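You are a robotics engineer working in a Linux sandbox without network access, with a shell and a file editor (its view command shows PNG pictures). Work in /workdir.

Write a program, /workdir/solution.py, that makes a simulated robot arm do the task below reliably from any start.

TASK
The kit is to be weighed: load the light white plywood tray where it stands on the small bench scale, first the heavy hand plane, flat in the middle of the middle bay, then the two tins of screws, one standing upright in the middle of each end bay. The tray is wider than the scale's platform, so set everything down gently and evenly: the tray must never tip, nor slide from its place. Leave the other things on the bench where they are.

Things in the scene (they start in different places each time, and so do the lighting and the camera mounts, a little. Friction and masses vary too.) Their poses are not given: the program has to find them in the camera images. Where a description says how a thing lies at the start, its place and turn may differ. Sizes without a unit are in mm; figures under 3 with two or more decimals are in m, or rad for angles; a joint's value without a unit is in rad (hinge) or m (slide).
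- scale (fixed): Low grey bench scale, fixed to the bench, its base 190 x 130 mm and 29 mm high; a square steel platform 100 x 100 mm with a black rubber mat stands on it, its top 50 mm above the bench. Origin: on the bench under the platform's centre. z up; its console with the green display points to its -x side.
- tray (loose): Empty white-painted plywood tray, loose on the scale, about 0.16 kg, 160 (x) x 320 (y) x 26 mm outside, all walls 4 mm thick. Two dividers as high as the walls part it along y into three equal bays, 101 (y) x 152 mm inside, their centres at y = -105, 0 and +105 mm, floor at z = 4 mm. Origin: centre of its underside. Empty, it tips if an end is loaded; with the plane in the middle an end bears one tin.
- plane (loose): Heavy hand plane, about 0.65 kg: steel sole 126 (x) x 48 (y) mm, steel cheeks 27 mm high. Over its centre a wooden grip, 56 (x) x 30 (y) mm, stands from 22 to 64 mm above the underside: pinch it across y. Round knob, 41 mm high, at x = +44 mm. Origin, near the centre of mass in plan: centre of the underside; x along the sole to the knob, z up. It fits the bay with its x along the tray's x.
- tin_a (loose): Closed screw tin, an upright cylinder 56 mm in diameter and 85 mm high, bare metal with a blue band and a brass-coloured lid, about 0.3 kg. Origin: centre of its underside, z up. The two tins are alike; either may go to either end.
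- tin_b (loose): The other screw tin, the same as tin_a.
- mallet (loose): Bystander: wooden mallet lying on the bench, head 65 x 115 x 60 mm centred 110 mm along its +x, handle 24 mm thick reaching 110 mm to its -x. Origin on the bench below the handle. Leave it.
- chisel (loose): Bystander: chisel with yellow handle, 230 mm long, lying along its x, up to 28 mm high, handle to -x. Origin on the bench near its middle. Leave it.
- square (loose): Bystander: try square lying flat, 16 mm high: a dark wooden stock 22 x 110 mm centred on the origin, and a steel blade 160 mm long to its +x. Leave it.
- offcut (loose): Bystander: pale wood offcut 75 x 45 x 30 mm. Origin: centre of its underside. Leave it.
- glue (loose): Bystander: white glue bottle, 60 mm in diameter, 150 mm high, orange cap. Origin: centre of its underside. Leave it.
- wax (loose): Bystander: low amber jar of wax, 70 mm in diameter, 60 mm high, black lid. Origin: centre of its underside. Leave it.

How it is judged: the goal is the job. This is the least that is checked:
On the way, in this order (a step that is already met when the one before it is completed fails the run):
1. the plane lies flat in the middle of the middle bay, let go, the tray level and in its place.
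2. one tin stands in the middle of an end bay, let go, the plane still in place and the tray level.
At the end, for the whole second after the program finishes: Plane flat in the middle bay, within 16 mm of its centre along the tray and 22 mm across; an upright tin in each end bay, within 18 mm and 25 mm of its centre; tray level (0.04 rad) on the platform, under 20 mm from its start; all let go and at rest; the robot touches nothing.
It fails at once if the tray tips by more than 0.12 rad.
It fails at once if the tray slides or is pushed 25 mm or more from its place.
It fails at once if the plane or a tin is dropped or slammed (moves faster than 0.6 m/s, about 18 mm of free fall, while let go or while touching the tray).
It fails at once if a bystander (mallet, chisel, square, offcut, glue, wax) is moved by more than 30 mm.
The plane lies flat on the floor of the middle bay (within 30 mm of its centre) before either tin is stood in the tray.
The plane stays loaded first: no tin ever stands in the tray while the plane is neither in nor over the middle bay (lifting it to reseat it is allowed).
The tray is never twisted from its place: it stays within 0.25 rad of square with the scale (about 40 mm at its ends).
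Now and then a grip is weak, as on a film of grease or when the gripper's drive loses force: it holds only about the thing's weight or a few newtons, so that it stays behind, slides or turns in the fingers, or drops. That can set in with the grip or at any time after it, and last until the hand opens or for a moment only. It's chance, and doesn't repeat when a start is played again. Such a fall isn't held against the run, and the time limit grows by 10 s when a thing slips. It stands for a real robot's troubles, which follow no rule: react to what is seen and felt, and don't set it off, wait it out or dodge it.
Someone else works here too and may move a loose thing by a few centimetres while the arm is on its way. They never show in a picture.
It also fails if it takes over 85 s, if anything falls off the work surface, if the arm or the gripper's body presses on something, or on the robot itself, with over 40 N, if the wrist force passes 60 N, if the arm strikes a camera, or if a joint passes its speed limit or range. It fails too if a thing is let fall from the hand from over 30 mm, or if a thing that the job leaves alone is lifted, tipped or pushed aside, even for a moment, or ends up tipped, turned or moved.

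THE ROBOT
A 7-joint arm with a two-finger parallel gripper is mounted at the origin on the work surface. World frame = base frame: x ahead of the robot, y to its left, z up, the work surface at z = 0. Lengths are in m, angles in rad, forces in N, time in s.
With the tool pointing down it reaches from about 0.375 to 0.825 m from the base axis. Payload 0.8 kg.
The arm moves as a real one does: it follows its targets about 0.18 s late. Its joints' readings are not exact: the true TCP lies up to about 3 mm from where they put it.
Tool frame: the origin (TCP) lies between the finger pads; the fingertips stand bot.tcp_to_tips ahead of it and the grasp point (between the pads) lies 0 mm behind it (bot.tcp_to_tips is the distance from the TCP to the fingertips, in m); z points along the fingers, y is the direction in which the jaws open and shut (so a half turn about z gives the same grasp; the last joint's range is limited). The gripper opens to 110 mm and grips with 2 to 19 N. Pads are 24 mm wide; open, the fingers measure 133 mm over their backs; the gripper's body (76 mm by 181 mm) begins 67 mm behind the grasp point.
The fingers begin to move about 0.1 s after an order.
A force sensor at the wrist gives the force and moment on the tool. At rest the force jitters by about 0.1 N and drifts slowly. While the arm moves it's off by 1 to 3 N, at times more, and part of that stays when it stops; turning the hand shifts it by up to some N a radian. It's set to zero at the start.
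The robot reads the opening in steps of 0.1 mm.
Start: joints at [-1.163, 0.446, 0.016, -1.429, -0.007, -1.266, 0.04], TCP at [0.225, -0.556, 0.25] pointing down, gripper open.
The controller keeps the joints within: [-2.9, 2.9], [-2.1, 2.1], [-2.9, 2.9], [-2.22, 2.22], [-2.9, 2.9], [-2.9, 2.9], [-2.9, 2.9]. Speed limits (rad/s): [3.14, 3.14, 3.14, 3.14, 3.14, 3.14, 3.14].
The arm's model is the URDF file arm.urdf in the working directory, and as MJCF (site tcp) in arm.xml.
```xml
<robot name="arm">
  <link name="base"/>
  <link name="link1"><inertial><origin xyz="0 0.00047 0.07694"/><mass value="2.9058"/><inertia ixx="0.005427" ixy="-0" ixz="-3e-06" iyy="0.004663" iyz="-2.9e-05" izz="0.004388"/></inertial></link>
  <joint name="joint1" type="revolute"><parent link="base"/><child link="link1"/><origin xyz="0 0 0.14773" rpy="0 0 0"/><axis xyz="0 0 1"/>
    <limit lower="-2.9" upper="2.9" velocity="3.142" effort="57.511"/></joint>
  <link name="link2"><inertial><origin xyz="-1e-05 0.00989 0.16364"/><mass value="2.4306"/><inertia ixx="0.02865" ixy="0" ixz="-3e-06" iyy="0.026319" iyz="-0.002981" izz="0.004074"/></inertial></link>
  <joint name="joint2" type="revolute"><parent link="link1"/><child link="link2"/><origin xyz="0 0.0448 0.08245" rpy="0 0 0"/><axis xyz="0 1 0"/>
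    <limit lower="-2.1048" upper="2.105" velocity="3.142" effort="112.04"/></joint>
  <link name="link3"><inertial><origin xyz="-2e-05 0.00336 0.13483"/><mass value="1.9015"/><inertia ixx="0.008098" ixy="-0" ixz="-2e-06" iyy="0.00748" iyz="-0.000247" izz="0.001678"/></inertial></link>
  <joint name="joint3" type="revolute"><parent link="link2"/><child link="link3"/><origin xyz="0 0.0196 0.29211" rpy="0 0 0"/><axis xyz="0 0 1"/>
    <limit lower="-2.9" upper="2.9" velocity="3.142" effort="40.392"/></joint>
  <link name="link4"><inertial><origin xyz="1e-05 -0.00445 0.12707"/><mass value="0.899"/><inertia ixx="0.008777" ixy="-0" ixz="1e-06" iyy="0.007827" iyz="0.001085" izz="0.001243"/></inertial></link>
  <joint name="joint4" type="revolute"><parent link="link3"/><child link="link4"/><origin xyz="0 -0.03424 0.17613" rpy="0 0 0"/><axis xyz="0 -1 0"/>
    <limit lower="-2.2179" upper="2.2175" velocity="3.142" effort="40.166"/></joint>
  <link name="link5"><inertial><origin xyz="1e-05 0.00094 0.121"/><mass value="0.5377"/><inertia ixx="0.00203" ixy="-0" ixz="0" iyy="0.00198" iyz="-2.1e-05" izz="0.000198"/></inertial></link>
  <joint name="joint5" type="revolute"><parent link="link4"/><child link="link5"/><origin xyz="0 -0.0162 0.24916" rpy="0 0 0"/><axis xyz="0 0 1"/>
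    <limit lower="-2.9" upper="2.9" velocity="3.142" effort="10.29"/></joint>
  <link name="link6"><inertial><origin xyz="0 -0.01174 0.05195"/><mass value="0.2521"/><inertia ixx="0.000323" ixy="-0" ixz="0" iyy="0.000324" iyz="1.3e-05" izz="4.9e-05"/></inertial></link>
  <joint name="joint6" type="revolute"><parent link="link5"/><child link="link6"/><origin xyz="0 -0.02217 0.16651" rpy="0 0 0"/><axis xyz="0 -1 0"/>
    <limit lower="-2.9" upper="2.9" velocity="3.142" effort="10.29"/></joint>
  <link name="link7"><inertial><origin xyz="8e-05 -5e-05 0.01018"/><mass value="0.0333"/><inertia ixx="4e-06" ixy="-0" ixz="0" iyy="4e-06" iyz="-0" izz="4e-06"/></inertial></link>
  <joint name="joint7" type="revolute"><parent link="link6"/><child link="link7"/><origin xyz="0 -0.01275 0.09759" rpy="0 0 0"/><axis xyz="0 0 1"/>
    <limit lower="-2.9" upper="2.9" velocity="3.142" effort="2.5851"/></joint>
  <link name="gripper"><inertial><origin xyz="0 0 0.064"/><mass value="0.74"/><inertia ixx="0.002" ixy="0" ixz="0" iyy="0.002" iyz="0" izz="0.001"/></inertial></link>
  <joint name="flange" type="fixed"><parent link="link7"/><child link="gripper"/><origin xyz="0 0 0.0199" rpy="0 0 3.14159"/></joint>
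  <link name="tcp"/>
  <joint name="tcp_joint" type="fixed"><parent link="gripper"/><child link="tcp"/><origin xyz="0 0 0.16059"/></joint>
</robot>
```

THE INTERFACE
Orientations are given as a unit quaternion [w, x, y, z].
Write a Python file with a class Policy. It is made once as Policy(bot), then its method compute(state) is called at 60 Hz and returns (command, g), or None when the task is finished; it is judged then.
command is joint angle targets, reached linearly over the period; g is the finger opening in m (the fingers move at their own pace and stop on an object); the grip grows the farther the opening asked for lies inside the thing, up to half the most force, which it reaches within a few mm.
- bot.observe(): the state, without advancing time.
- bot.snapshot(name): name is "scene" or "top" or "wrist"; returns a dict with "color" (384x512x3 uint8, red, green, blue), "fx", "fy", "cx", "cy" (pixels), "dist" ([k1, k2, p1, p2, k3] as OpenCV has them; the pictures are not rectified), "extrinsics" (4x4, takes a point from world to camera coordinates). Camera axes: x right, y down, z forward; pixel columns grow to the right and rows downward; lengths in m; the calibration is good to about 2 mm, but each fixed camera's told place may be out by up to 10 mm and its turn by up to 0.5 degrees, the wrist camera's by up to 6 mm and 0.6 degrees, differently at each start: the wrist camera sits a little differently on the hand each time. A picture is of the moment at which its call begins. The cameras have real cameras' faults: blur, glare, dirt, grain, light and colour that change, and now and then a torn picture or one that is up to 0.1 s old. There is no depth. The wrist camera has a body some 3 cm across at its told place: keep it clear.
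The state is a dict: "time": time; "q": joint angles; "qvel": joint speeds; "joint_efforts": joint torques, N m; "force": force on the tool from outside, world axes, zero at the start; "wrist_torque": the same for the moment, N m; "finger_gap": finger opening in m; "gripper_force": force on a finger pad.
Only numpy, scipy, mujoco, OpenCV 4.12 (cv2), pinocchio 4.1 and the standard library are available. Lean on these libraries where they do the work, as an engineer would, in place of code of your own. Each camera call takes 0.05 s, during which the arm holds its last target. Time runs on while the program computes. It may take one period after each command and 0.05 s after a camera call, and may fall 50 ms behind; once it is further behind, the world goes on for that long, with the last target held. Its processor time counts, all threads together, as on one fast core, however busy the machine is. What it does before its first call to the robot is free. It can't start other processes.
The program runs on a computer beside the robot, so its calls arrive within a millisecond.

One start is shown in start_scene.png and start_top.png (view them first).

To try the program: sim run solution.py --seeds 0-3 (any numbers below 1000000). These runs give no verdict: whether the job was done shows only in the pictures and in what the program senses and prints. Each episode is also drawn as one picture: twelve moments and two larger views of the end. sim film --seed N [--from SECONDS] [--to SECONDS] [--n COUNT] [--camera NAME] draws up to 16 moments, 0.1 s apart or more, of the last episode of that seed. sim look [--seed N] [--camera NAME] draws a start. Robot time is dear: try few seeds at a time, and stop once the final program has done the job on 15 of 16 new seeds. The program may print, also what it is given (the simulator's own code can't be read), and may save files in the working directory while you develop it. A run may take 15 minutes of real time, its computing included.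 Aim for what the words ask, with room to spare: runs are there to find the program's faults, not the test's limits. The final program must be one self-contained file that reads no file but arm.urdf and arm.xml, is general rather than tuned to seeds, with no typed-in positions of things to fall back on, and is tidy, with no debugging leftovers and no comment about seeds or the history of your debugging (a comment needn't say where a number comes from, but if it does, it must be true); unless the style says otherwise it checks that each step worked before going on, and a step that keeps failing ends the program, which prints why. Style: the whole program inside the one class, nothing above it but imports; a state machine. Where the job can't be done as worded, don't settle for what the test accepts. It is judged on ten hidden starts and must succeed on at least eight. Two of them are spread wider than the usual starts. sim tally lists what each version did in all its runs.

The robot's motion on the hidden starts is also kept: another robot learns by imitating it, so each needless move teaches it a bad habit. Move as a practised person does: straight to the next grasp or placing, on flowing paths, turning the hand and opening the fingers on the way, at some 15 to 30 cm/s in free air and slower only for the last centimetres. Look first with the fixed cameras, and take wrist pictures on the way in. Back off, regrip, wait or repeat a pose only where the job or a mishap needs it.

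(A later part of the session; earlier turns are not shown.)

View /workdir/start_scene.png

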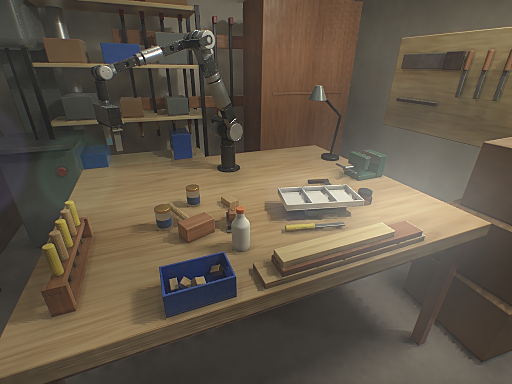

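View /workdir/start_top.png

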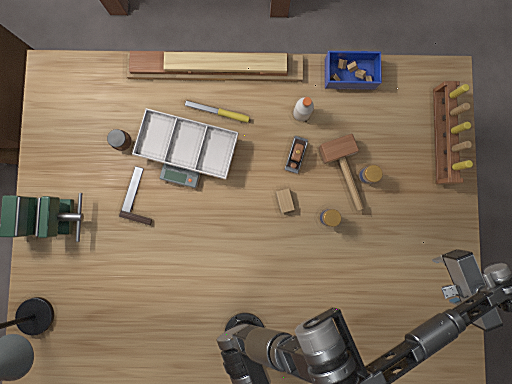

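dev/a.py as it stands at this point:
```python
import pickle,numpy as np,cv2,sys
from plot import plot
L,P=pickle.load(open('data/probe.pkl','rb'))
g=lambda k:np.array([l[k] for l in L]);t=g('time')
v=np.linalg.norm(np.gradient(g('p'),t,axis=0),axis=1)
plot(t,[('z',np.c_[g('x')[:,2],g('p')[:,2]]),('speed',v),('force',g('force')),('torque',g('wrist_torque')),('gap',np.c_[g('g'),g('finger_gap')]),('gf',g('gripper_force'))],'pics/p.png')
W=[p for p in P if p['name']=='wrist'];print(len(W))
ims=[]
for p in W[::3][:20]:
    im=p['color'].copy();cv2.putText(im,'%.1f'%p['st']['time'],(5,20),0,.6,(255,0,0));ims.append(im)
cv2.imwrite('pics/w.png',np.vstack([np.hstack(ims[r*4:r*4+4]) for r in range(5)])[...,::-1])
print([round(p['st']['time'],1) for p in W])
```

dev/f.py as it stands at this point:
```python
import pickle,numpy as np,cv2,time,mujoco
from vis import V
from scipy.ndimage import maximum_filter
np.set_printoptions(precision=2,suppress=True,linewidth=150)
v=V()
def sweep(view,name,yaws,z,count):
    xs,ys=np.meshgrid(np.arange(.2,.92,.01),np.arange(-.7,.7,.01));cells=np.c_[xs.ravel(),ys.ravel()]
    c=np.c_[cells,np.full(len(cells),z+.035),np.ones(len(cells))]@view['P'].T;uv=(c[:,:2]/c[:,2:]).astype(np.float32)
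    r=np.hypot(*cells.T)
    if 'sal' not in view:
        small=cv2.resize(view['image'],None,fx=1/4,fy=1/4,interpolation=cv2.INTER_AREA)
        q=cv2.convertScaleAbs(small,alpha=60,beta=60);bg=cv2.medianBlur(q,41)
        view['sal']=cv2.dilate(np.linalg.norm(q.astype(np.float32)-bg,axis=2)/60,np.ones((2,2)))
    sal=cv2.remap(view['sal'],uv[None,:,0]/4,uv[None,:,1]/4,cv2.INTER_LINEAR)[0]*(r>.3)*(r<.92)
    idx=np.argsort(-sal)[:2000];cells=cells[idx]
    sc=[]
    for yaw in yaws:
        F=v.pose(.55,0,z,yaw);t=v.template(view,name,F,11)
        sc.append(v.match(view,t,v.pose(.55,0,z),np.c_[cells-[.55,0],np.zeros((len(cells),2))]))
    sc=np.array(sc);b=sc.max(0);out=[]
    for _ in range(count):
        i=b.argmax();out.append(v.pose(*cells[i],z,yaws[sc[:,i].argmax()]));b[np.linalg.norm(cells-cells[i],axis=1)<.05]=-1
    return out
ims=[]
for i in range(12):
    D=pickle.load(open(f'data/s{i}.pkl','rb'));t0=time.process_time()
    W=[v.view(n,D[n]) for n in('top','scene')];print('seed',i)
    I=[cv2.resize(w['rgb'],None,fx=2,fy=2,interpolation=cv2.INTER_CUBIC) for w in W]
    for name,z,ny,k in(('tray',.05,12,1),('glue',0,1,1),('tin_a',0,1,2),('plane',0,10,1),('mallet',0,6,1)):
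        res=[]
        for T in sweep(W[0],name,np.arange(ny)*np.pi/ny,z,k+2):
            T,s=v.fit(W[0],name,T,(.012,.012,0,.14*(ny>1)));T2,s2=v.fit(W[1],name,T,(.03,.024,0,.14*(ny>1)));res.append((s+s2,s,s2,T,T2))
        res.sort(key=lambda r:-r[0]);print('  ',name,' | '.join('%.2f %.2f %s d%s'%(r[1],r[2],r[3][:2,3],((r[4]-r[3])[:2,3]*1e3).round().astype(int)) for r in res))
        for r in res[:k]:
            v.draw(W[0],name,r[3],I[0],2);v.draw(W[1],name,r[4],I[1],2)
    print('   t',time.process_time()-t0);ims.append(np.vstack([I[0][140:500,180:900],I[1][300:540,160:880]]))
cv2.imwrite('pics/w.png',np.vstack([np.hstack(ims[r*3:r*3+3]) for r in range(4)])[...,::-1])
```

```bash
cd /workdir; cat > solution.py <<'E'
import itertools

import cv2
import mujoco
import numpy as np
from scipy.ndimage import gaussian_filter1d
from scipy.spatial import ConvexHull


class Policy:
    """Loads the tray on the scale: the plane in the middle bay, then a tin in each end bay.

    A state machine. Each state is a generator that yields once per control period and
    returns the name of the next state:

        survey -> choose -> reach -> grip -> carry -> release -> choose ... -> finish
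        a thing that is lost, or not where it was expected: -> search -> choose

    Things are found by ray casting painted solid models and correlating them with the
    pictures. Their poses are 4x4 matrices. A hand pose is (x, y, z, yaw, pitch) of a frame
    at the TCP with z up the fingers, y along the jaws and x towards the wrist camera.
    """

    # Colours relative to the bench, as log ratios: brightness, blue - yellow, red - green.
    PAINT = {'bench': (0, 0, 0), 'white': (.25, .45, -.2), 'steel': (-.3, .45, -.2),
             'rosewood': (-1, .25, .05), 'beech': (-.45, -.1, .2), 'brass': (0, -.45, -.05),
             'blue': (-.5, 1, -.4), 'tinplate': (-.1, .1, 0), 'orange': (-.1, -.5, .6),
             'mallet': (-.4, 0, .15), 'finger': (-.45, .12, -.03), 'pad': (-.5, .8, -.4),
             'any': (np.nan,) * 3, 'unseen': (np.nan,) * 3}
    CHANNELS = np.float32([[1 / 3, 1 / 3, 1 / 3], [-.5, -.5, 1], [1, -1, 0]])
    CHANNEL_WEIGHT = np.float32([.4, 1, 1.2])

    # Parts in mm: boxes (paint, x0, x1, y0, y1, z0, z1), upright cylinders (paint, r, x, z0, z1).
    # The scale's console and the plane's knob are unpainted and doubled, so either way round fits.
    TIN = [('tinplate', 28, 0, 0, 12), ('blue', 28, 0, 12, 47), ('tinplate', 28, 0, 47, 74),
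           ('brass', 28, 0, 74, 85)]
    SHAPES = {
        'tray': [('white', -80, 80, -160, 160, 0, 4), ('any', -130, 130, -70, 70, -50, -21),
                 *[('white', x - 2, x + 2, -160, 160, 4, 26) for x in (-78, 78)],
                 *[('white', -76, 76, y - 2, y + 2, 4, 26) for y in (-158, -52.5, 52.5, 158)]],
        'plane': [('steel', -63, 63, -24, 24, 0, 7), ('rosewood', -48, 48, -20, 20, 7, 22),
                  ('steel', -48, 48, 20, 24, 7, 27), ('steel', -48, 48, -24, -20, 7, 27),
                  ('beech', -28, 28, -15, 15, 22, 64), ('brass', 7, 0, 64, 68),
                  ('any', 10, 44, 22, 41), ('any', 10, -44, 22, 41)],
        'tin_a': TIN,
        'tin_b': TIN,
        'glue': [('white', 30, 0, 0, 110), ('white', 20, 0, 110, 130), ('orange', 15, 0, 130, 150)],
        'mallet': [('mallet', -32, 32, -57, 57, 0, 60)],
        'hand': [('any', -13, 19, -90, 90, 67, 80), ('unseen', -38, 38, -91, 91, 67, 200),
                 ('unseen', 38, 104, -42, 10, 120, 165)]}
    FINGER = [('pad', -10, 10, 0, 3, -8, 19), ('finger', -11, 11, 3, 8, -10, 19),
              ('any', -13, 13, 3, 12, 19, 67)]

    TINS = ('tin_a', 'tin_b')
    WIDTH = {'plane': .030, 'tin_a': .056, 'tin_b': .056}
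    GRASP_HEIGHT = {'plane': .044, 'tin_a': .055, 'tin_b': .055}
    WEIGHT = {'plane': 6.4, 'tin_a': 2.9, 'tin_b': 2.9}
    PLATFORM, FLOOR, BAY_PITCH = .050, .004, .105
    CLUTTER = .060            # height of the bystanders that are passed over without being located
    MARGIN = .030             # room kept when passing over things
    SPEED, CREEP, ACCEL = .27, .015, .7
    TURN_RADIUS = .15         # path length counted for a radian of hand turn
    GATE = .050               # the last stretch, entered only when lined up with what is seen
    GOOD_MATCH = .45
    TRIES = 5
    PERIOD = 1 / 60
    FLIP = np.diag([1., -1, -1, 1])    # hand frame <-> tool frame

    def __init__(self, bot):
        cv2.setNumThreads(1)
        self.bot = bot
        self.arm = mujoco.MjModel.from_xml_path('arm.xml')
        self.arm_data = mujoco.MjData(self.arm)
        self.build_world()
        self.lens_maps = {}
        self.hand_eye = None          # (told, corrected) pose of the wrist camera on the hand
        self.poses = {}               # where the things that are not in the hand are believed to be
        self.homes = {}               # where each load stood on the bench
        self.sightings = []           # recent wrist camera poses of the thing being approached
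        self.tries = dict.fromkeys(self.WIDTH, 0)
        self.thing = self.bay = self.held = None
        self.now = self.q = self.target = self.opening = None
        self.velocity = np.zeros(5)
        self.forces = []
        self.state = self.survey()

    def compute(self, state):
        self.now = state
        self.forces = self.forces[-29:] + [np.array(state['force'])]
        if self.q is None:
            self.q = np.array(state['q'])
            self.target = self.coordinates(self.hand_frame(self.q))
            self.opening = state['finger_gap']
        while True:
            try:
                next(self.state)
            except StopIteration as change:
                if change.value is None:
                    return None
                self.state = getattr(self, change.value)()
            else:
                self.q = self.solve(self.target, self.q)
                return self.q, self.opening

    # ------------------------------------------------------------------ states

    def survey(self):
        """Locate everything with the fixed cameras and check the wrist camera's mount."""
        for _ in range(self.TRIES):
            views = [self.look('top'), self.look('scene')]
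            self.poses = {}
            for name in ('glue', *self.TINS, 'plane', 'tray', 'mallet'):
                pose = self.locate(name, views, self.stances(name))
                if pose is not None:
                    self.poses[name] = pose
            missing = [name for name in ('tray', *self.WIDTH) if name not in self.poses]
            if not missing:
                self.homes = {name: self.poses[name] for name in self.WIDTH}
                self.calibrate_wrist()
                return 'choose'
            yield
        return self.give_up(f'cannot find: {", ".join(missing)}')

    def choose(self):
        """Take up the first part of the job that is not done."""
        yield from ()
        job = self.next_job()
        if job is None:
            return 'finish'
        self.thing, self.bay = job
        self.tries[self.thing] += 1
        if self.tries[self.thing] > self.TRIES:
            return self.give_up(f'{self.thing} is not loaded after {self.TRIES} tries')
        return 'reach'

    def reach(self):
        """Bring the open fingers round the thing, following it with the wrist camera."""
        name, start = self.thing, self.poses[self.thing]
        choice = self.choose_grasp()
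        if choice is None:
            return self.give_up(f'no room or reach to grasp {name}')
        grasp, opening = choice
        self.sightings = []

        def goal():
            return self.coordinates(self.poses[name] @ grasp)

        def watch():
            self.track(self.look('wrist'), name, (.054, .054, 0, .3))

        def check(remaining):
            if remaining > self.GATE and self.hand_frame(self.now['q'])[2, 3] > self.CLUTTER + .1:
                self.opening = opening
            if remaining < 3 * self.GATE:
                self.opening = opening
            if self.felt(axis=slice(None)) > 12:
                return 'bumped'
            if self.distance(self.poses[name], start) > .03:
                return 'moved'

        outcome = yield from self.travel(goal, watch, check, opening)
        if outcome == 'arrived':
            return 'grip'
        self.report(f'reaching for {name}: {outcome}')
        return 'choose' if outcome == 'moved' else 'search'

    def grip(self):
        """Close the fingers and check the width and force of the grip."""
        name = self.thing
        self.opening = self.WIDTH[name] - .02
        yield from self.wait(1., lambda: self.now['gripper_force'] > 7)
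        if abs(self.now['finger_gap'] - self.WIDTH[name]) > .004 or self.now['gripper_force'] < 5:
            self.report(f'no firm grip on {name}')
            return 'search'
        held = np.linalg.inv(self.frame(self.target)) @ self.poses.pop(name)
        self.held = self.centred(held)
        return 'carry'

    def carry(self):
        """Take the thing to its bay and lower it until the tray bears its weight."""
        name = self.thing
        turn = self.choose_placing()
        if turn is None:
            return self.give_up(f'no room or reach to set down {name}')
        self.sightings = []

        def goal():
            spot = self.bay_pose(self.bay) @ self.frame((0, 0, -.008, turn, 0))
            return self.coordinates(spot @ np.linalg.inv(self.held))

        def watch():
            view = self.look('wrist')
            self.track_held(view)
            self.track(view, 'tray', (.03, .03, 0, .1))

        def check(remaining):
            if self.now['finger_gap'] < self.WIDTH[name] - .008:
                return 'dropped'
            if remaining < .02 and self.felt() > .55 * self.WEIGHT[name]:
                return 'landed'
            if remaining < self.GATE + .03 and self.felt() > self.WEIGHT[name] + 3:
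                return 'landed'

        outcome = yield from self.travel(goal, watch, check, self.WIDTH[name], creep=.014)
        here = self.hand_frame(self.now['q'])
        self.poses[name], self.held = here @ self.held, None
        if outcome == 'dropped':
            self.report(f'{name} slipped out of the fingers')
            return 'search'
        self.target[2] = here[2, 3]
        self.velocity[:] = 0
        if outcome != 'landed':
            self.report(f'setting down {name}: {outcome}')
        return 'release'

    def release(self):
        """Let go, look again at what is still to be fetched, and check where the thing stands."""
        name = self.thing
        self.opening = self.WIDTH[name] + .03
        yield
        self.refresh(self.look('top'))
        yield from self.wait(.8, lambda: self.now['finger_gap'] > self.WIDTH[name] + .012)
        for _ in range(3):
            pose, score = self.fit(self.look('wrist'), name, self.settled(name), (.018, .018, 0, .1))
            if score > self.GOOD_MATCH:
                self.poses[name] = pose
                across, along = self.bay_offset(name, self.bay) * 1000
                self.report(f'{name} set down {along:+.0f} mm along, {across:+.0f} mm across its bay')
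                return 'choose'
            yield
        return 'search'

    def search(self):
        """Open the hand, raise it for a view, and find the thing again."""
        name = self.thing
        self.opening = min(.11, self.WIDTH[name] + .04)
        yield from self.brake()
        yield from self.wait(.8, lambda: self.now['finger_gap'] > self.opening - .005)
        self.poses.pop(name, None)
        for height in (.17, .24, .3):
            yield from self.rise(height)
            for cameras in (['wrist'], ['top', 'scene']):
                pose = self.locate(name, [self.look(camera) for camera in cameras], self.stances(name, True))
                if pose is not None:
                    self.poses[name] = pose
                    return 'choose'
        return self.give_up(f'cannot find {name}')

    def finish(self):
        """Lift the hand clear of the load."""
        yield from self.rise(self.target[2] + .08)
        self.report('the tray is loaded')

    def give_up(self, reason):
        self.report(f'stopped: {reason}')

    def report(self, text):
        print(f'{self.now["time"]:5.1f} s  {text}')

    # ------------------------------------------------------------------ the job

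    def bay_pose(self, bay):
        return self.poses['tray'] @ self.frame((0, bay * self.BAY_PITCH, self.FLOOR, 0, 0))

    def bay_offset(self, name, bay):
        """A thing's offset from the middle of a bay (-1, 0 or 1): across and along the tray."""
        return (np.linalg.inv(self.bay_pose(bay)) @ self.poses[name])[:2, 3]

    def in_bay(self, name, bay, within=(.076, .05)):
        return self.poses[name][2, 3] > .04 and all(abs(self.bay_offset(name, bay)) < within)

    def seated(self, name, bay):
        pose = self.poses[name]
        return (self.in_bay(name, bay, (.014, .010)) and pose[2, 2] > .99
                and abs(pose[2, 3] - self.PLATFORM - self.FLOOR) < .008)

    def next_job(self):
        """The next (thing, bay), or None. The far end is filled first: no tin passes over a tin."""
        if not self.seated('plane', 0):
            return 'plane', 0
        loose = [tin for tin in self.TINS if not (self.seated(tin, 1) or self.seated(tin, -1))]
        if not loose:
            return None
        tin = min(loose, key=lambda name: self.distance(self.poses[name], self.poses['tray']))
        free = [bay for bay in (-1, 1) if not any(self.in_bay(o, bay) for o in self.TINS if o != tin)]
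        return tin, max(free, key=lambda bay: (
            self.in_bay(tin, bay), self.distance(self.bay_pose(bay), self.poses[tin])))

    def stances(self, name, fallen=False):
        """The ways a thing may rest, as poses about the origin."""
        turns = np.arange(0, np.pi, np.pi / 8) if name in ('tray', 'plane', 'mallet') else [0]
        levels = [self.PLATFORM if name == 'tray' else 0] + [self.PLATFORM + self.FLOOR] * fallen
        return [self.frame((0, 0, z, turn, 0)) for z in levels for turn in turns]

    def settled(self, name):
        """The pose of a thing just set down: level, on the bench or the tray's floor."""
        x, y, z, yaw, _ = self.coordinates(self.poses[name])
        return self.frame((x, y, (self.PLATFORM + self.FLOOR) * (z > .03), yaw, 0))

    def centred(self, held):
        """A pose in the hand frame after the jaws have centred and squared the thing."""
        pitch = np.arctan2(held[0, 2], held[2, 2])
        return self.frame((held[0, 3], 0, held[2, 3], 0, pitch))

    def choose_grasp(self):
        """The grasp (hand in the thing's frame) and opening with room to spare and least turning."""
        name, pose = self.thing, self.poses[self.thing]
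        turns = np.arange(0, 2 * np.pi, np.pi if name == 'plane' else np.pi / 18)
        tray_yaw = self.coordinates(self.poses['tray'])[3]
        options = []
        for turn, spare in itertools.product(turns, (.036, .02)):
            grasp = self.frame((0, 0, self.GRASP_HEIGHT[name], turn, 0))
            goal = self.coordinates(pose @ grasp)
            room = self.clearance(goal, self.WIDTH[name] + spare, ignore=name)
            cost = abs(goal[3] - self.target[3]) + 150 * (self.MARGIN - room) + 100 * (.036 - spare)
            cost += .5 * abs(self.wrap(goal[3] - tray_yaw))
            options.append((cost, goal, (grasp, self.WIDTH[name] + spare)))
        return self.cheapest(options)

    def choose_placing(self):
        """The thing's turn in the bay, with room to spare and least turning of the hand."""
        options = []
        for turn in np.arange(0, 2 * np.pi, np.pi if self.thing == 'plane' else np.pi / 18):
            spot = self.bay_pose(self.bay) @ self.frame((0, 0, 0, turn, 0))
            goal = self.coordinates(spot @ np.linalg.inv(self.held))
            room = self.clearance(goal, self.WIDTH[self.thing] + .03, ignore=self.thing)
            options.append((abs(goal[3] - self.target[3]) + 150 * max(0, .015 - room), goal, turn))
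        return self.cheapest(options)

    def cheapest(self, options):
        """Of (cost, hand pose, choice), the cheapest choice that the arm can reach."""
        for _, goal, choice in sorted(options, key=lambda option: option[0]):
            q = self.q
            for share in np.linspace(.1, 1, 10):
                q = self.solve(self.between(self.target, goal, share), q)
            if np.abs(self.hand_frame(q) - self.frame(goal)).max() < .002 and abs(q[6]) < 2.7:
                return choice
        return None

    # ------------------------------------------------------------------ motion

    def travel(self, goal, watch, check, opening, creep=0.):
        """Follow an arch to goal(), which may shift as watch() takes pictures on the way.

        The last `creep` metres are taken slowly. Returns 'arrived', 'unseen', or the first
        answer of check(remaining path length).
        """
        start, aim = self.target.copy(), goal()
        length, share, height, limit = self.plan(start, aim, opening, creep)
        planned_z, done, speed = aim[2], 0., np.linalg.norm(self.velocity[:3])
        yield
        clock = next_picture = moving_at = self.now['time']
        while True:
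            remaining = length[-1] - done
            outcome = check(remaining)
            if outcome:
                return outcome
            if clock - moving_at > (.3 if remaining <= 0 else 1.5):
                return 'arrived' if remaining <= 0 else 'unseen'
            if remaining <= 0 and not creep:
                self.velocity[:] = 0
                return 'arrived'

            # The target is held during a picture, so it is sent half that time ahead first.
            picture = self.now['time'] >= next_picture and remaining > creep + .012
            dt = np.clip(self.now['time'] + .025 * picture - clock, .001, .07)
            clock = self.now['time'] + .025 * picture

            error = goal() - aim
            error[3] = self.wrap(error[3])
            aim = aim + error * min(dt / .12, .15 * dt / (self.span(error) + 1e-9), 1)
            allowed = np.interp(done, length, limit)
            if remaining > self.GATE - .01 and not (self.steady() and self.span(error) < .005):
                allowed = min(allowed, np.sqrt(2 * self.ACCEL * max(0, remaining - self.GATE)))
            speed = min(speed + self.ACCEL * dt, max(allowed, speed - 3 * self.ACCEL * dt))
            done += speed * dt
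            if speed > 0 and remaining > 0:
                moving_at = clock

            part = np.interp(done, length, share)
            target = self.between(start, aim, part)
            target[2] = np.interp(done, length, height) + part * (aim[2] - planned_z)
            self.velocity, self.target = (target - self.target) / dt, target
            yield
            if picture:
                next_picture = self.now['time'] + .2
                watch()

    def plan(self, start, goal, opening, creep):
        """A taut, rounded arch over whatever lies between two hand poses.

        Returns samples of path length, share of the way across, height and speed limit.
        """
        across = max(self.span((goal - start) * [1, 1, 0, 1, 1]), .01)
        hang = self.bot.tcp_to_tips if self.held is None else np.linalg.norm(self.held[:3, 3])
        gap = max(opening, self.now['finger_gap'])
        points = [(0, -1), (across, -1)]
        for share in np.linspace(0, 1, int(across / .02) + 2):
            pose = self.between(start, goal, share)
            pose[2] = self.CLUTTER + self.MARGIN + hang
            while (room := self.clearance(pose, gap)) < self.MARGIN - .002:
                pose[2] += max(.008, self.MARGIN - room)
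            pose[2] = max(pose[2], start[2] * (share == 0), (goal[2] + self.GATE + .02) * (share == 1))
            points.append((share * across, pose[2]))
        points = np.array(points)
        roof = points[np.sort(ConvexHull(points).vertices)[2:]]
        corners = np.vstack([(0, start[2]), roof, (across, goal[2])])

        knots = np.r_[0, np.cumsum(np.linalg.norm(np.diff(corners, axis=0), axis=1))]
        even = np.linspace(0, knots[-1], int(knots[-1] / .002))
        path = np.column_stack([np.interp(even, knots, column) for column in corners.T])
        path = np.pad(path, ((50, 50), (0, 0)), mode='reflect', reflect_type='odd')
        path = gaussian_filter1d(path, 12, axis=0)[50:-50]

        length = np.r_[0, np.cumsum(np.linalg.norm(np.diff(path, axis=0), axis=1))]
        bend = np.linalg.norm(np.gradient(np.gradient(path, length, axis=0), length, axis=0), axis=1)
        limit = np.minimum(self.SPEED, np.sqrt(1.5 * self.ACCEL / (bend + 1e-6)))
        landing = self.CREEP if creep else 2 * self.CREEP
        limit = np.minimum(limit, landing + 3.5 * np.maximum(0, length[-1] - creep - length))
        braking = limit ** 2 + 2 * self.ACCEL * length
        limit = np.sqrt(np.minimum.accumulate(braking[::-1])[::-1] - 2 * self.ACCEL * length)
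        return length, path[:, 0] / across, path[:, 1], limit

    def rise(self, height):
        """Go straight up to a height, unless already above it, and come to rest."""
        start, began = self.target[2], self.now['time']
        duration = .4 + 5 * (height - start)
        while self.target[2] < height - 1e-6:
            u = min(1, (self.now['time'] - began) / duration)
            self.target[2] = start + (height - start) * u * u * (3 - 2 * u)
            yield
        yield from self.wait(.6, lambda: np.abs(self.now['qvel']).max() < .03)

    def brake(self):
        while self.span(self.velocity) > .01:
            self.velocity *= .75
            self.target = self.target + self.velocity * self.PERIOD
            yield
        self.velocity[:] = 0

    def wait(self, seconds, until):
        end = self.now['time'] + seconds
        while self.now['time'] < end and not until():
            yield

    def felt(self, axis=2):
        """The sudden change of wrist force: upwards, or its size over all axes."""
        change = np.mean(self.forces[-2:], axis=0) - np.median(self.forces[:-8] or self.forces, axis=0)
        return change[2] if axis == 2 else np.linalg.norm(change)

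    # ------------------------------------------------------------------ kinematics

    @staticmethod
    def frame(coordinates):
        x, y, z, yaw, pitch = coordinates
        c, s, cp, sp = np.cos(yaw), np.sin(yaw), np.cos(pitch), np.sin(pitch)
        return np.array([[c * cp, -s, c * sp, x], [s * cp, c, s * sp, y], [-sp, 0, cp, z], [0, 0, 0, 1]])

    def coordinates(self, frame):
        """The inverse of frame(), with the yaw nearest the hand's."""
        near = 0 if self.target is None else self.target[3]
        yaw = near + self.wrap(np.arctan2(-frame[0, 1], frame[1, 1]) - near)
        return np.array([*frame[:3, 3], yaw, np.arctan2(-frame[2, 0], frame[2, 2])])

    @staticmethod
    def wrap(angle):
        return (angle + np.pi) % (2 * np.pi) - np.pi

    @staticmethod
    def distance(a, b):
        return np.linalg.norm(a[:2, 3] - b[:2, 3])

    def span(self, step):
        """The length of a step in hand coordinates."""
        return np.linalg.norm(np.r_[step[:3], self.TURN_RADIUS * step[3:]])

    @staticmethod
    def between(start, goal, share):
        """A pose on the straight line, bowed outwards where that passes too near the base."""
        pose = start + share * (goal - start)
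        nearest = min(.4, np.hypot(*start[:2]), np.hypot(*goal[:2]))
        pose[:2] *= max(1, nearest / np.hypot(*pose[:2]))
        return pose

    def hand_frame(self, q):
        self.arm_data.qpos[:] = q
        mujoco.mj_kinematics(self.arm, self.arm_data)
        tool = np.eye(4)
        tool[:3, :3], tool[:3, 3] = self.arm_data.site_xmat[0].reshape(3, 3), self.arm_data.site_xpos[0]
        return tool @ self.FLIP

    def solve(self, coordinates, q):
        """Damped least squares inverse kinematics from q, keeping the elbow up."""
        wanted, jacobian = self.frame(coordinates), np.zeros((6, 7))
        for _ in range(3):
            hand = self.hand_frame(q)
            mujoco.mj_comPos(self.arm, self.arm_data)
            mujoco.mj_jacSite(self.arm, self.arm_data, jacobian[:3], jacobian[3:], 0)
            turn = cv2.Rodrigues(wanted[:3, :3] @ hand[:3, :3].T)[0].ravel()
            drift = -.01 * q * (np.arange(7) == 2)
            error = np.r_[wanted[:3, 3] - hand[:3, 3], turn] - jacobian @ drift
            step = drift + jacobian.T @ np.linalg.solve(jacobian @ jacobian.T + 1e-4 * np.eye(6), error)
            q = np.clip(q + step, self.arm.jnt_range[:, 0] + .03, self.arm.jnt_range[:, 1] - .03)
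        return q

    # ------------------------------------------------------------------ solid models

    def build_world(self):
        """A MuJoCo model of the things and the hand, for casting rays and measuring room."""
        spec, paints = mujoco.MjSpec(), []

        def add_parts(body, parts):
            for paint, *mm in parts:
                size = np.divide(mm, 1000)
                if len(size) == 6:
                    low, high = size[::2], size[1::2]
                    shape = dict(type=mujoco.mjtGeom.mjGEOM_BOX, pos=(low + high) / 2, size=(high - low) / 2)
                else:
                    radius, x, low, high = size
                    shape = dict(type=mujoco.mjtGeom.mjGEOM_CYLINDER, pos=(x, 0, (low + high) / 2),
                                 size=(radius, (high - low) / 2, 0))
                body.add_geom(group=int(paint == 'unseen'), margin=self.MARGIN, **shape)
                paints.append(self.PAINT[paint])

        for name, parts in self.SHAPES.items():
            body = spec.worldbody.add_body(name=name)
            body.add_freejoint(name=name)
            add_parts(body, parts)
        for quat in ((1, 0, 0, 0), (0, 0, 0, 1)):
            finger = spec.body('hand').add_body(quat=quat)
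            finger.add_joint(type=mujoco.mjtJoint.mjJNT_SLIDE, axis=(0, 1, 0))
            add_parts(finger, self.FINGER)
        self.world = spec.compile()
        self.layout = mujoco.MjData(self.world)
        # A ray that hits nothing reports geom -1, which picks the bench at the end of these tables.
        self.paint = np.float32(paints + [self.PAINT['bench']])
        self.owner = np.array([self.world.body(i).name for i in self.world.body_rootid[self.world.geom_bodyid]]
                              + ['bench'])

    def arrange(self, poses, gap):
        for i, name in enumerate(self.SHAPES):
            joint = self.layout.joint(name).qpos
            if name in poses:
                joint[:3] = poses[name][:3, 3]
                mujoco.mju_mat2Quat(joint[3:], poses[name][:3, :3].ravel())
            else:
                joint[:3] = i, 0, -9
        self.layout.qpos[-2:] = gap / 2
        mujoco.mj_kinematics(self.world, self.layout)

    def with_hand(self, hand):
        held = {} if self.held is None else {self.thing: hand @ self.held}
        return {**self.poses, **held, 'hand': hand}

    def clearance(self, coordinates, gap, ignore=None):
        """The room, up to MARGIN, between the hand with its load and the other things."""
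        poses = self.with_hand(self.frame(coordinates))
        poses.pop(ignore, None)
        self.arrange(poses, gap)
        mujoco.mj_collision(self.world, self.layout)
        moving = (self.owner == 'hand') | (self.owner == self.thing) & (self.held is not None)
        pairs = moving[self.layout.contact.geom]
        return self.layout.contact.dist[pairs[:, 0] != pairs[:, 1]].min(initial=self.MARGIN)

    # ------------------------------------------------------------------ vision

    def look(self, camera):
        """Take a picture, rectify it and turn it into log colour channels."""
        hand, gap = self.hand_frame(self.now['q']), self.now['finger_gap']
        shot = self.bot.snapshot(camera)
        self.now = self.bot.observe()
        lens = np.array([[shot['fx'], 0, shot['cx']], [0, shot['fy'], shot['cy']], [0, 0, 1]])
        if camera not in self.lens_maps:
            self.lens_maps[camera] = cv2.initUndistortRectifyMap(
                lens, np.array(shot['dist']), None, lens, shot['color'].shape[1::-1], cv2.CV_16SC2)
        image = cv2.remap(shot['color'], *self.lens_maps[camera], cv2.INTER_LINEAR,
                          borderMode=cv2.BORDER_REPLICATE)
        image = cv2.log(cv2.GaussianBlur(image.astype(np.float32), (0, 0), 1) + 12)
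        image = cv2.transform(image, self.CHANNEL_WEIGHT[:, None] * self.CHANNELS)
        place = np.linalg.inv(shot['extrinsics'])
        if camera == 'wrist' and self.hand_eye:
            told, corrected = self.hand_eye
            hand = place @ np.linalg.inv(told)
            place = hand @ corrected
        return dict(image=image, place=place, project=lens @ np.linalg.inv(place)[:3], hand=hand, gap=gap)

    def calibrate_wrist(self):
        """Correct the wrist camera's told place by where it sees the finger pads."""
        for _ in range(3):
            view = self.look('wrist')
            hand = view['hand']
            seen, score = self.fit(view, 'hand', hand, (.012, .012, .006, 0))
            if score > self.GOOD_MATCH:
                break
        else:
            seen = hand
        self.hand_eye = np.linalg.inv(hand) @ view['place'], np.linalg.inv(seen) @ view['place']

    def template(self, view, name, pose, rays, outline=False):
        """Points on and round a thing with their expected colours, from a rays x rays grid.

        What other things hide is left out. With `outline`, only points at colour edges are kept.
        """
        self.arrange({**self.with_hand(view['hand']), name: pose}, view['gap'])
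        project, eye = view['project'], view['place'][:3, 3]
        mine = (self.owner == name) & np.isfinite(self.paint[:, 0])
        parts = np.flatnonzero(mine)
        box = self.world.geom_aabb[parts, None, 3:] * np.array(list(itertools.product((-1, 1), repeat=3)))
        box = box @ self.layout.geom_xmat[parts].reshape(-1, 3, 3).transpose(0, 2, 1)
        box = (box + self.layout.geom_xpos[parts, None]).reshape(-1, 3) @ project[:, :3].T + project[:, 3]
        if box[:, 2].min() < .02:
            return None
        low, high = (box[:, :2] / box[:, 2:]).min(0), (box[:, :2] / box[:, 2:]).max(0)
        border, area = (.11 if outline else .22) * (high - low).min(), np.prod(high - low)
        low = np.maximum(low - border, 2)
        high = np.minimum(high + border, np.array(view['image'].shape[1::-1]) - 3)
        if np.prod(np.maximum(high - low, 0)) < .5 * area:
            return None

        pitch = np.sqrt(np.prod(high - low)) / rays
        u, v = np.meshgrid(np.arange(low[0], high[0], pitch), np.arange(low[1], high[1], pitch))
        rows, columns = u.shape
        # Rows and columns are staggered, so that straight edges are sampled finer than the grid.
        u = u + pitch * (np.arange(rows)[:, None] * .618 % 1 - .5)
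        v = v + pitch * (np.arange(columns) * .618 % 1 - .5)
        directions = np.c_[u.ravel(), v.ravel(), np.ones(u.size)] @ np.linalg.inv(project[:, :3]).T
        geom, depth, normal = np.empty(u.size, np.int32), np.empty(u.size), np.zeros(3 * u.size)
        mujoco.mj_multiRay(self.world, self.layout, eye, directions.ravel(), np.uint8([1, 0, 0, 0, 0, 0]),
                           True, -1, geom, depth, normal, u.size, 3.)
        own = mine[geom]
        if own.sum() < .08 * u.size:
            return None
        colour = self.paint[geom]
        colour[:, 0] -= .3 * (geom >= 0) * (1 - np.abs(normal[2::3]))

        away, nearest = cv2.distanceTransformWithLabels(
            np.uint8(~own).reshape(u.shape), cv2.DIST_L2, 3, labelType=cv2.DIST_LABEL_PIXEL)
        own_depth = depth[own][nearest.ravel() - 1]
        behind = np.isfinite(colour[:, 0]) & ((geom < 0) | (depth > own_depth))
        keep = own | behind & (away.ravel() <= max(border / pitch, 1.5))
        if outline:
            steps = cv2.morphologyEx(np.nan_to_num(colour).reshape(rows, columns, 3), cv2.MORPH_GRADIENT,
                                     np.ones((3, 3), np.uint8))
            keep &= steps.max(2).ravel() > .1
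        if keep.sum() < 20:
            return None
        colour = colour[keep] * self.CHANNEL_WEIGHT
        colour -= colour.mean(0)
        return eye + directions[keep] * own_depth[keep, None], colour / (np.linalg.norm(colour) + 1e-6)

    @staticmethod
    def match(view, template, pivot, moves):
        """A template's correlation with the picture after each move (x, y, z, yaw) of the pivot frame."""
        points, colour = template
        local = np.float32(np.c_[(points - pivot[:3, 3]) @ pivot[:3, :3], np.ones(len(points))].T)
        moved = np.tile(np.eye(4), (len(moves), 1, 1))
        moved[:, :3, 3] = moves[:, :3]
        moved[:, 0, 0] = moved[:, 1, 1] = np.cos(moves[:, 3])
        moved[:, 1, 0], moved[:, 0, 1] = np.sin(moves[:, 3]), -np.sin(moves[:, 3])
        cameras = np.float32(view['project'] @ pivot @ moved).transpose(1, 0, 2).reshape(-1, 4)
        u, v, w = (cameras @ local).reshape(3, len(moves), -1)
        w = np.maximum(w, 1e-3)
        seen = cv2.remap(view['image'], u / w, v / w, cv2.INTER_LINEAR, borderMode=cv2.BORDER_REPLICATE)
        mean = cv2.reduce(seen, 1, cv2.REDUCE_AVG)[:, 0]
        seen = seen.reshape(len(moves), -1)
        spread = np.einsum('ij,ij->i', seen, seen) - len(points) * (mean ** 2).sum(1)
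        return seen @ colour.ravel() / np.sqrt(np.maximum(spread, 0) + len(points) * .04 ** 2)

    def fit(self, view, name, pose, reach, pivot=None):
        """The best (pose, score) within `reach` (x, y, z, yaw) of a pose, coarse to fine.

        The moves are made in the pivot frame, by default an upright one at the thing.
        """
        reach = np.array(reach, float)
        if name in (*self.TINS, 'glue') and pivot is None and abs(pose[2, 2]) > .9:
            reach[3] = 0
        if pivot is None:
            pivot = self.frame((*pose[:3, 3], 0, 0))
        step, scores = np.array([.006, .006, .006, .05 if name == 'tray' else .12]), []
        counts = np.ceil(reach / step - 1e-6)
        for rays, rounds, outline in ((13, 1, False), (26, 2, False), (52, 3, True)):
            template = self.template(view, name, pose, rays, outline)
            if template is None:
                return pose, 0.
            best = np.zeros(4)
            for _ in range(rounds):
                axes = [np.arange(-count, count + 1) * size for count, size in zip(counts, step)]
                moves = best + np.stack(np.meshgrid(*axes), -1).reshape(-1, 4)
                score = self.match(view, template, pivot, moves)
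                best, step, counts = moves[score.argmax()], step * .6, np.minimum(counts, 1)
            scores.append(score.max())
            move = pivot @ self.frame((*best, 0)) @ np.linalg.inv(pivot)
            pose, pivot = move @ pose, move @ pivot
        return pose, float(np.mean(scores[1:]))

    def sweep(self, view, name, stances, count):
        """The likeliest few places of a thing, over all the bench that the arm can reach."""
        pitch = {'tray': .03, 'mallet': .02}.get(name, .014)
        cells = np.mgrid[.1:.9:pitch, -.7:.7:pitch].reshape(2, -1).T
        cells = cells[abs(np.hypot(*cells.T) - .6) < .3]
        centre = np.array([.55, 0])
        scores = np.full((len(stances), len(cells)), -1.)
        for i, stance in enumerate(stances):
            known, self.poses = self.poses, {}
            template = self.template(view, name, self.frame((*centre, 0, 0, 0)) @ stance, 10)
            self.poses = known
            if template is not None:
                moves = np.c_[cells - centre, np.zeros((len(cells), 2))]
                scores[i] = self.match(view, template, np.eye(4), moves)
        for other, pose in self.poses.items():
            if other != 'tray':
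                scores[:, np.linalg.norm(cells - pose[:2, 3], axis=1) < .045] = -1
        found = []
        for _ in range(count):
            i, cell = np.unravel_index(scores.argmax(), scores.shape)
            found.append(self.frame((*cells[cell], 0, 0, 0)) @ stances[i])
            scores[:, np.linalg.norm(cells - cells[cell], axis=1) < .06] = -1
        return found

    def locate(self, name, views, stances):
        """Find a thing anywhere: each view in turn proposes places, and all views judge them."""
        best, best_score = None, 0
        for view in views:
            for guess in self.sweep(view, name, stances, 3):
                pose, score = self.fit(view, name, guess, (.018, .018, 0, .2))
                fits = [(pose, score) if other is view else self.fit(other, name, pose, (.042, .024, 0, .1))
                        for other in views]
                scores = [score for _, score in fits]
                score = (max(scores) + np.mean(scores)) / 2
                if score > best_score:
                    best, best_score = fits[0][0] if scores[0] > .8 * max(scores) else pose, score
                if best_score > .6:
                    return best
        return best if best_score > (.3 if name == 'mallet' else self.GOOD_MATCH) else None

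    def refresh(self, view):
        """Update the things on the bench that have been moved since they were last seen."""
        for name, pose in self.poses.items():
            if pose[2, 3] < .03 and name != self.thing:
                seen, score = self.fit(view, name, pose, (.048, .048, 0, .1))
                if score > .55 and not self.taken(name, seen):
                    self.poses[name] = seen

    def taken(self, name, pose):
        """Whether another thing is known to stand at this place."""
        return name != 'tray' and any(self.distance(pose, there) < .04
                                      for other, there in self.poses.items() if other not in (name, 'tray'))

    def track(self, view, name, reach):
        """Update a thing's pose from a wrist picture: the middle one of the last three sightings."""
        seen, score = self.fit(view, name, self.poses[name], reach)
        if score > self.GOOD_MATCH and not self.taken(name, seen):
            self.sightings = self.sightings[-2:] + [seen]
            self.poses[name] = min(self.sightings[::-1],
                                   key=lambda pose: sum(self.distance(pose, o) for o in self.sightings))

    def steady(self):
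        """Whether the last sighting agrees with an earlier one."""
        return any(self.distance(self.sightings[-1], pose) < .005 for pose in self.sightings[:-1])

    def track_held(self, view):
        """Measure how the thing sits between the fingers, where it can slide and pitch."""
        hand = view['hand']
        seen, score = self.fit(view, self.thing, hand @ self.held, (.006, .018, 0, .12), hand[:, [0, 2, 1, 3]])
        return np.linalg.inv(hand) @ seen, score
E
cat > dev/off.py <<'E'
import sys;sys.path.insert(0,'/workdir')
import pickle,numpy as np,cv2,time,itertools
from solution import Policy
np.set_printoptions(precision=3,suppress=True,linewidth=150)
class Bot:
    tcp_to_tips=.011
    def __init__(s,D):s.D=D
    def observe(s):return s.D['st']
    def snapshot(s,n):return s.D[n]
def draw(p,view,poses,im,k=1,col=(255,0,0)):
    p.arrange(poses,view['gap']);m=p.world;P=view['project']
    for g in range(m.ngeom):
        if p.owner[g] not in poses or np.isnan(p.paint[g,0]):continue
        s=m.geom_size[g];segs=[]
        if m.geom_type[g]==6:
            C=np.array(list(itertools.product((-1,1),repeat=3)));segs=[(a*s,b*s) for a in C for b in C if abs(a-b).sum()==2 and a.sum()<b.sum()]
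        else:
            A=np.linspace(0,2*np.pi,25)
            for z in(-s[1],s[1]):
                R=np.c_[s[0]*np.cos(A),s[0]*np.sin(A),A*0+z];segs+=list(zip(R,R[1:]))
        for a in segs:
            q=(np.array(a)@p.layout.geom_xmat[g].reshape(3,3).T+p.layout.geom_xpos[g])@P[:,:3].T+P[:,3]
            if q[:,2].min()<.01:continue
            q=(((q[:,:2]/q[:,2:]+.5)*k-.5)*8).astype(int);cv2.line(im,tuple(map(int,q[0])),tuple(map(int,q[1])),col,1,cv2.LINE_AA,3)
if __name__=='__main__':
    ims=[]
    for i in range(12):
        D=pickle.load(open(f'data/s{i}.pkl','rb'));p=Policy(Bot(D));t0=time.process_time();p.compute(D['st'])
        print(i,'%.2f'%(time.process_time()-t0),{k:p.coordinates(v)[[0,1,3]] for k,v in p.poses.items() if k in('tray','mallet')},(p.hand_eye[1]-p.hand_eye[0])[:3,3]*1e3)
        im=cv2.resize(D['top']['color'],None,fx=2,fy=2,interpolation=cv2.INTER_CUBIC);draw(p,p.look('top'),p.poses,im,2);ims.append(im[140:500,180:900])
    cv2.imwrite('pics/w.png',np.vstack([np.hstack(ims[r*3:r*3+3]) for r in range(4)])[...,::-1])
    import cProfile;p=Policy(Bot(D));cProfile.run('p.compute(D["st"])','/tmp/pr');import pstats;pstats.Stats('/tmp/pr').sort_stats('cumtime').print_stats(16)
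E
OMP_NUM_THREADS=1 python dev/off.py
```

View /workdir/pics/w.png

```text
0 0.77 {'tray': array([ 0.539,  0.196, -3.506]), 'mallet': array([ 0.478, -0.154,  0.242])} [ 2.734 -0.544 -1.845]
1 0.72 {'tray': array([0.487, 0.257, 0.555]), 'mallet': array([ 0.414, -0.565, -3.322])} [ 1.705 -6.227 -0.86 ]
2 0.73 {'tray': array([ 0.467,  0.045, -0.181]), 'mallet': array([ 0.586,  0.028, -3.28 ])} [ 3.504 -1.416  2.025]
3 0.72 {'tray': array([ 0.461,  0.224, -0.06 ]), 'mallet': array([ 0.541, -0.503,  0.393])} [-0.729 -1.817 -2.938]
4 0.88 {'tray': array([0.496, 0.148, 0.047]), 'mallet': array([0.612, 0.152, 0.205])} [-1.028 -1.699  4.392]
5 0.66 {'tray': array([ 0.623,  0.18 , -3.565]), 'mallet': array([ 0.554, -0.499,  0.098])} [-4.794 -0.513  3.04 ]
6 0.62 {'tray': array([0.58 , 0.248, 0.16 ]), 'mallet': array([0.691, 0.242, 0.7  ])} [ 0.006 -0.001 -4.151]
7 0.44 {'tray': array([0.612, 0.161, 0.107]), 'mallet': array([ 0.542, -0.516,  0.115])} [-0.176 -3.579 -1.44 ]
8 0.63 {'tray': array([0.529, 0.18 , 0.097]), 'mallet': array([0.654, 0.109, 0.223])} [ 1.316 -4.051 -0.79 ]
9 0.61 {'tray': array([0.676, 0.193, 0.203]), 'mallet': array([ 0.693, -0.001, -4.084])} [-0.719  0.291 -1.245]
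10 1.02 {'tray': array([ 0.579,  0.224, -0.127]), 'mallet': array([ 0.703,  0.231, -3.265])} [ 3.168 -5.862  2.406]
11 0.96 {'tray': array([ 0.579,  0.167, -0.015]), 'mallet': array([ 0.597, -0.544, -0.013])} [ 3.998 -0.348  1.542]
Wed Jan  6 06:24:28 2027    /tmp/pr

         76417 function calls (76416 primitive calls) in 0.890 seconds

   Ordered by: cumulative time
   List reduced from 227 to 16 due to restriction <16>

   ncalls  tottime  percall  cumtime  percall filename:lineno(function)
      254    0.154    0.001    0.523    0.002 /workdir/solution.py:651(match)
      257    0.206    0.001    0.206    0.001 {remap}
      254    0.099    0.000    0.099    0.000 {reduce}
      149    0.065    0.000    0.065    0.000 {built-in method mujoco._functions.mj_multiRay}
     2037    0.036    0.000    0.036    0.000 {method 'reduce' of 'numpy.ufunc' objects}
        3    0.001    0.000    0.026    0.009 /workdir/solution.py:567(look)
       39    0.020    0.001    0.020    0.001 {built-in method mujoco._functions.mj_collision}
        1    0.001    0.001    0.020    0.020 /workdir/solution.py:599(template)
        1    0.018    0.018    0.018    0.018 /workdir/solution.py:540(arrange)
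      254    0.018    0.000    0.018    0.000 {built-in method numpy._core._multiarray_umath.c_einsum}
```

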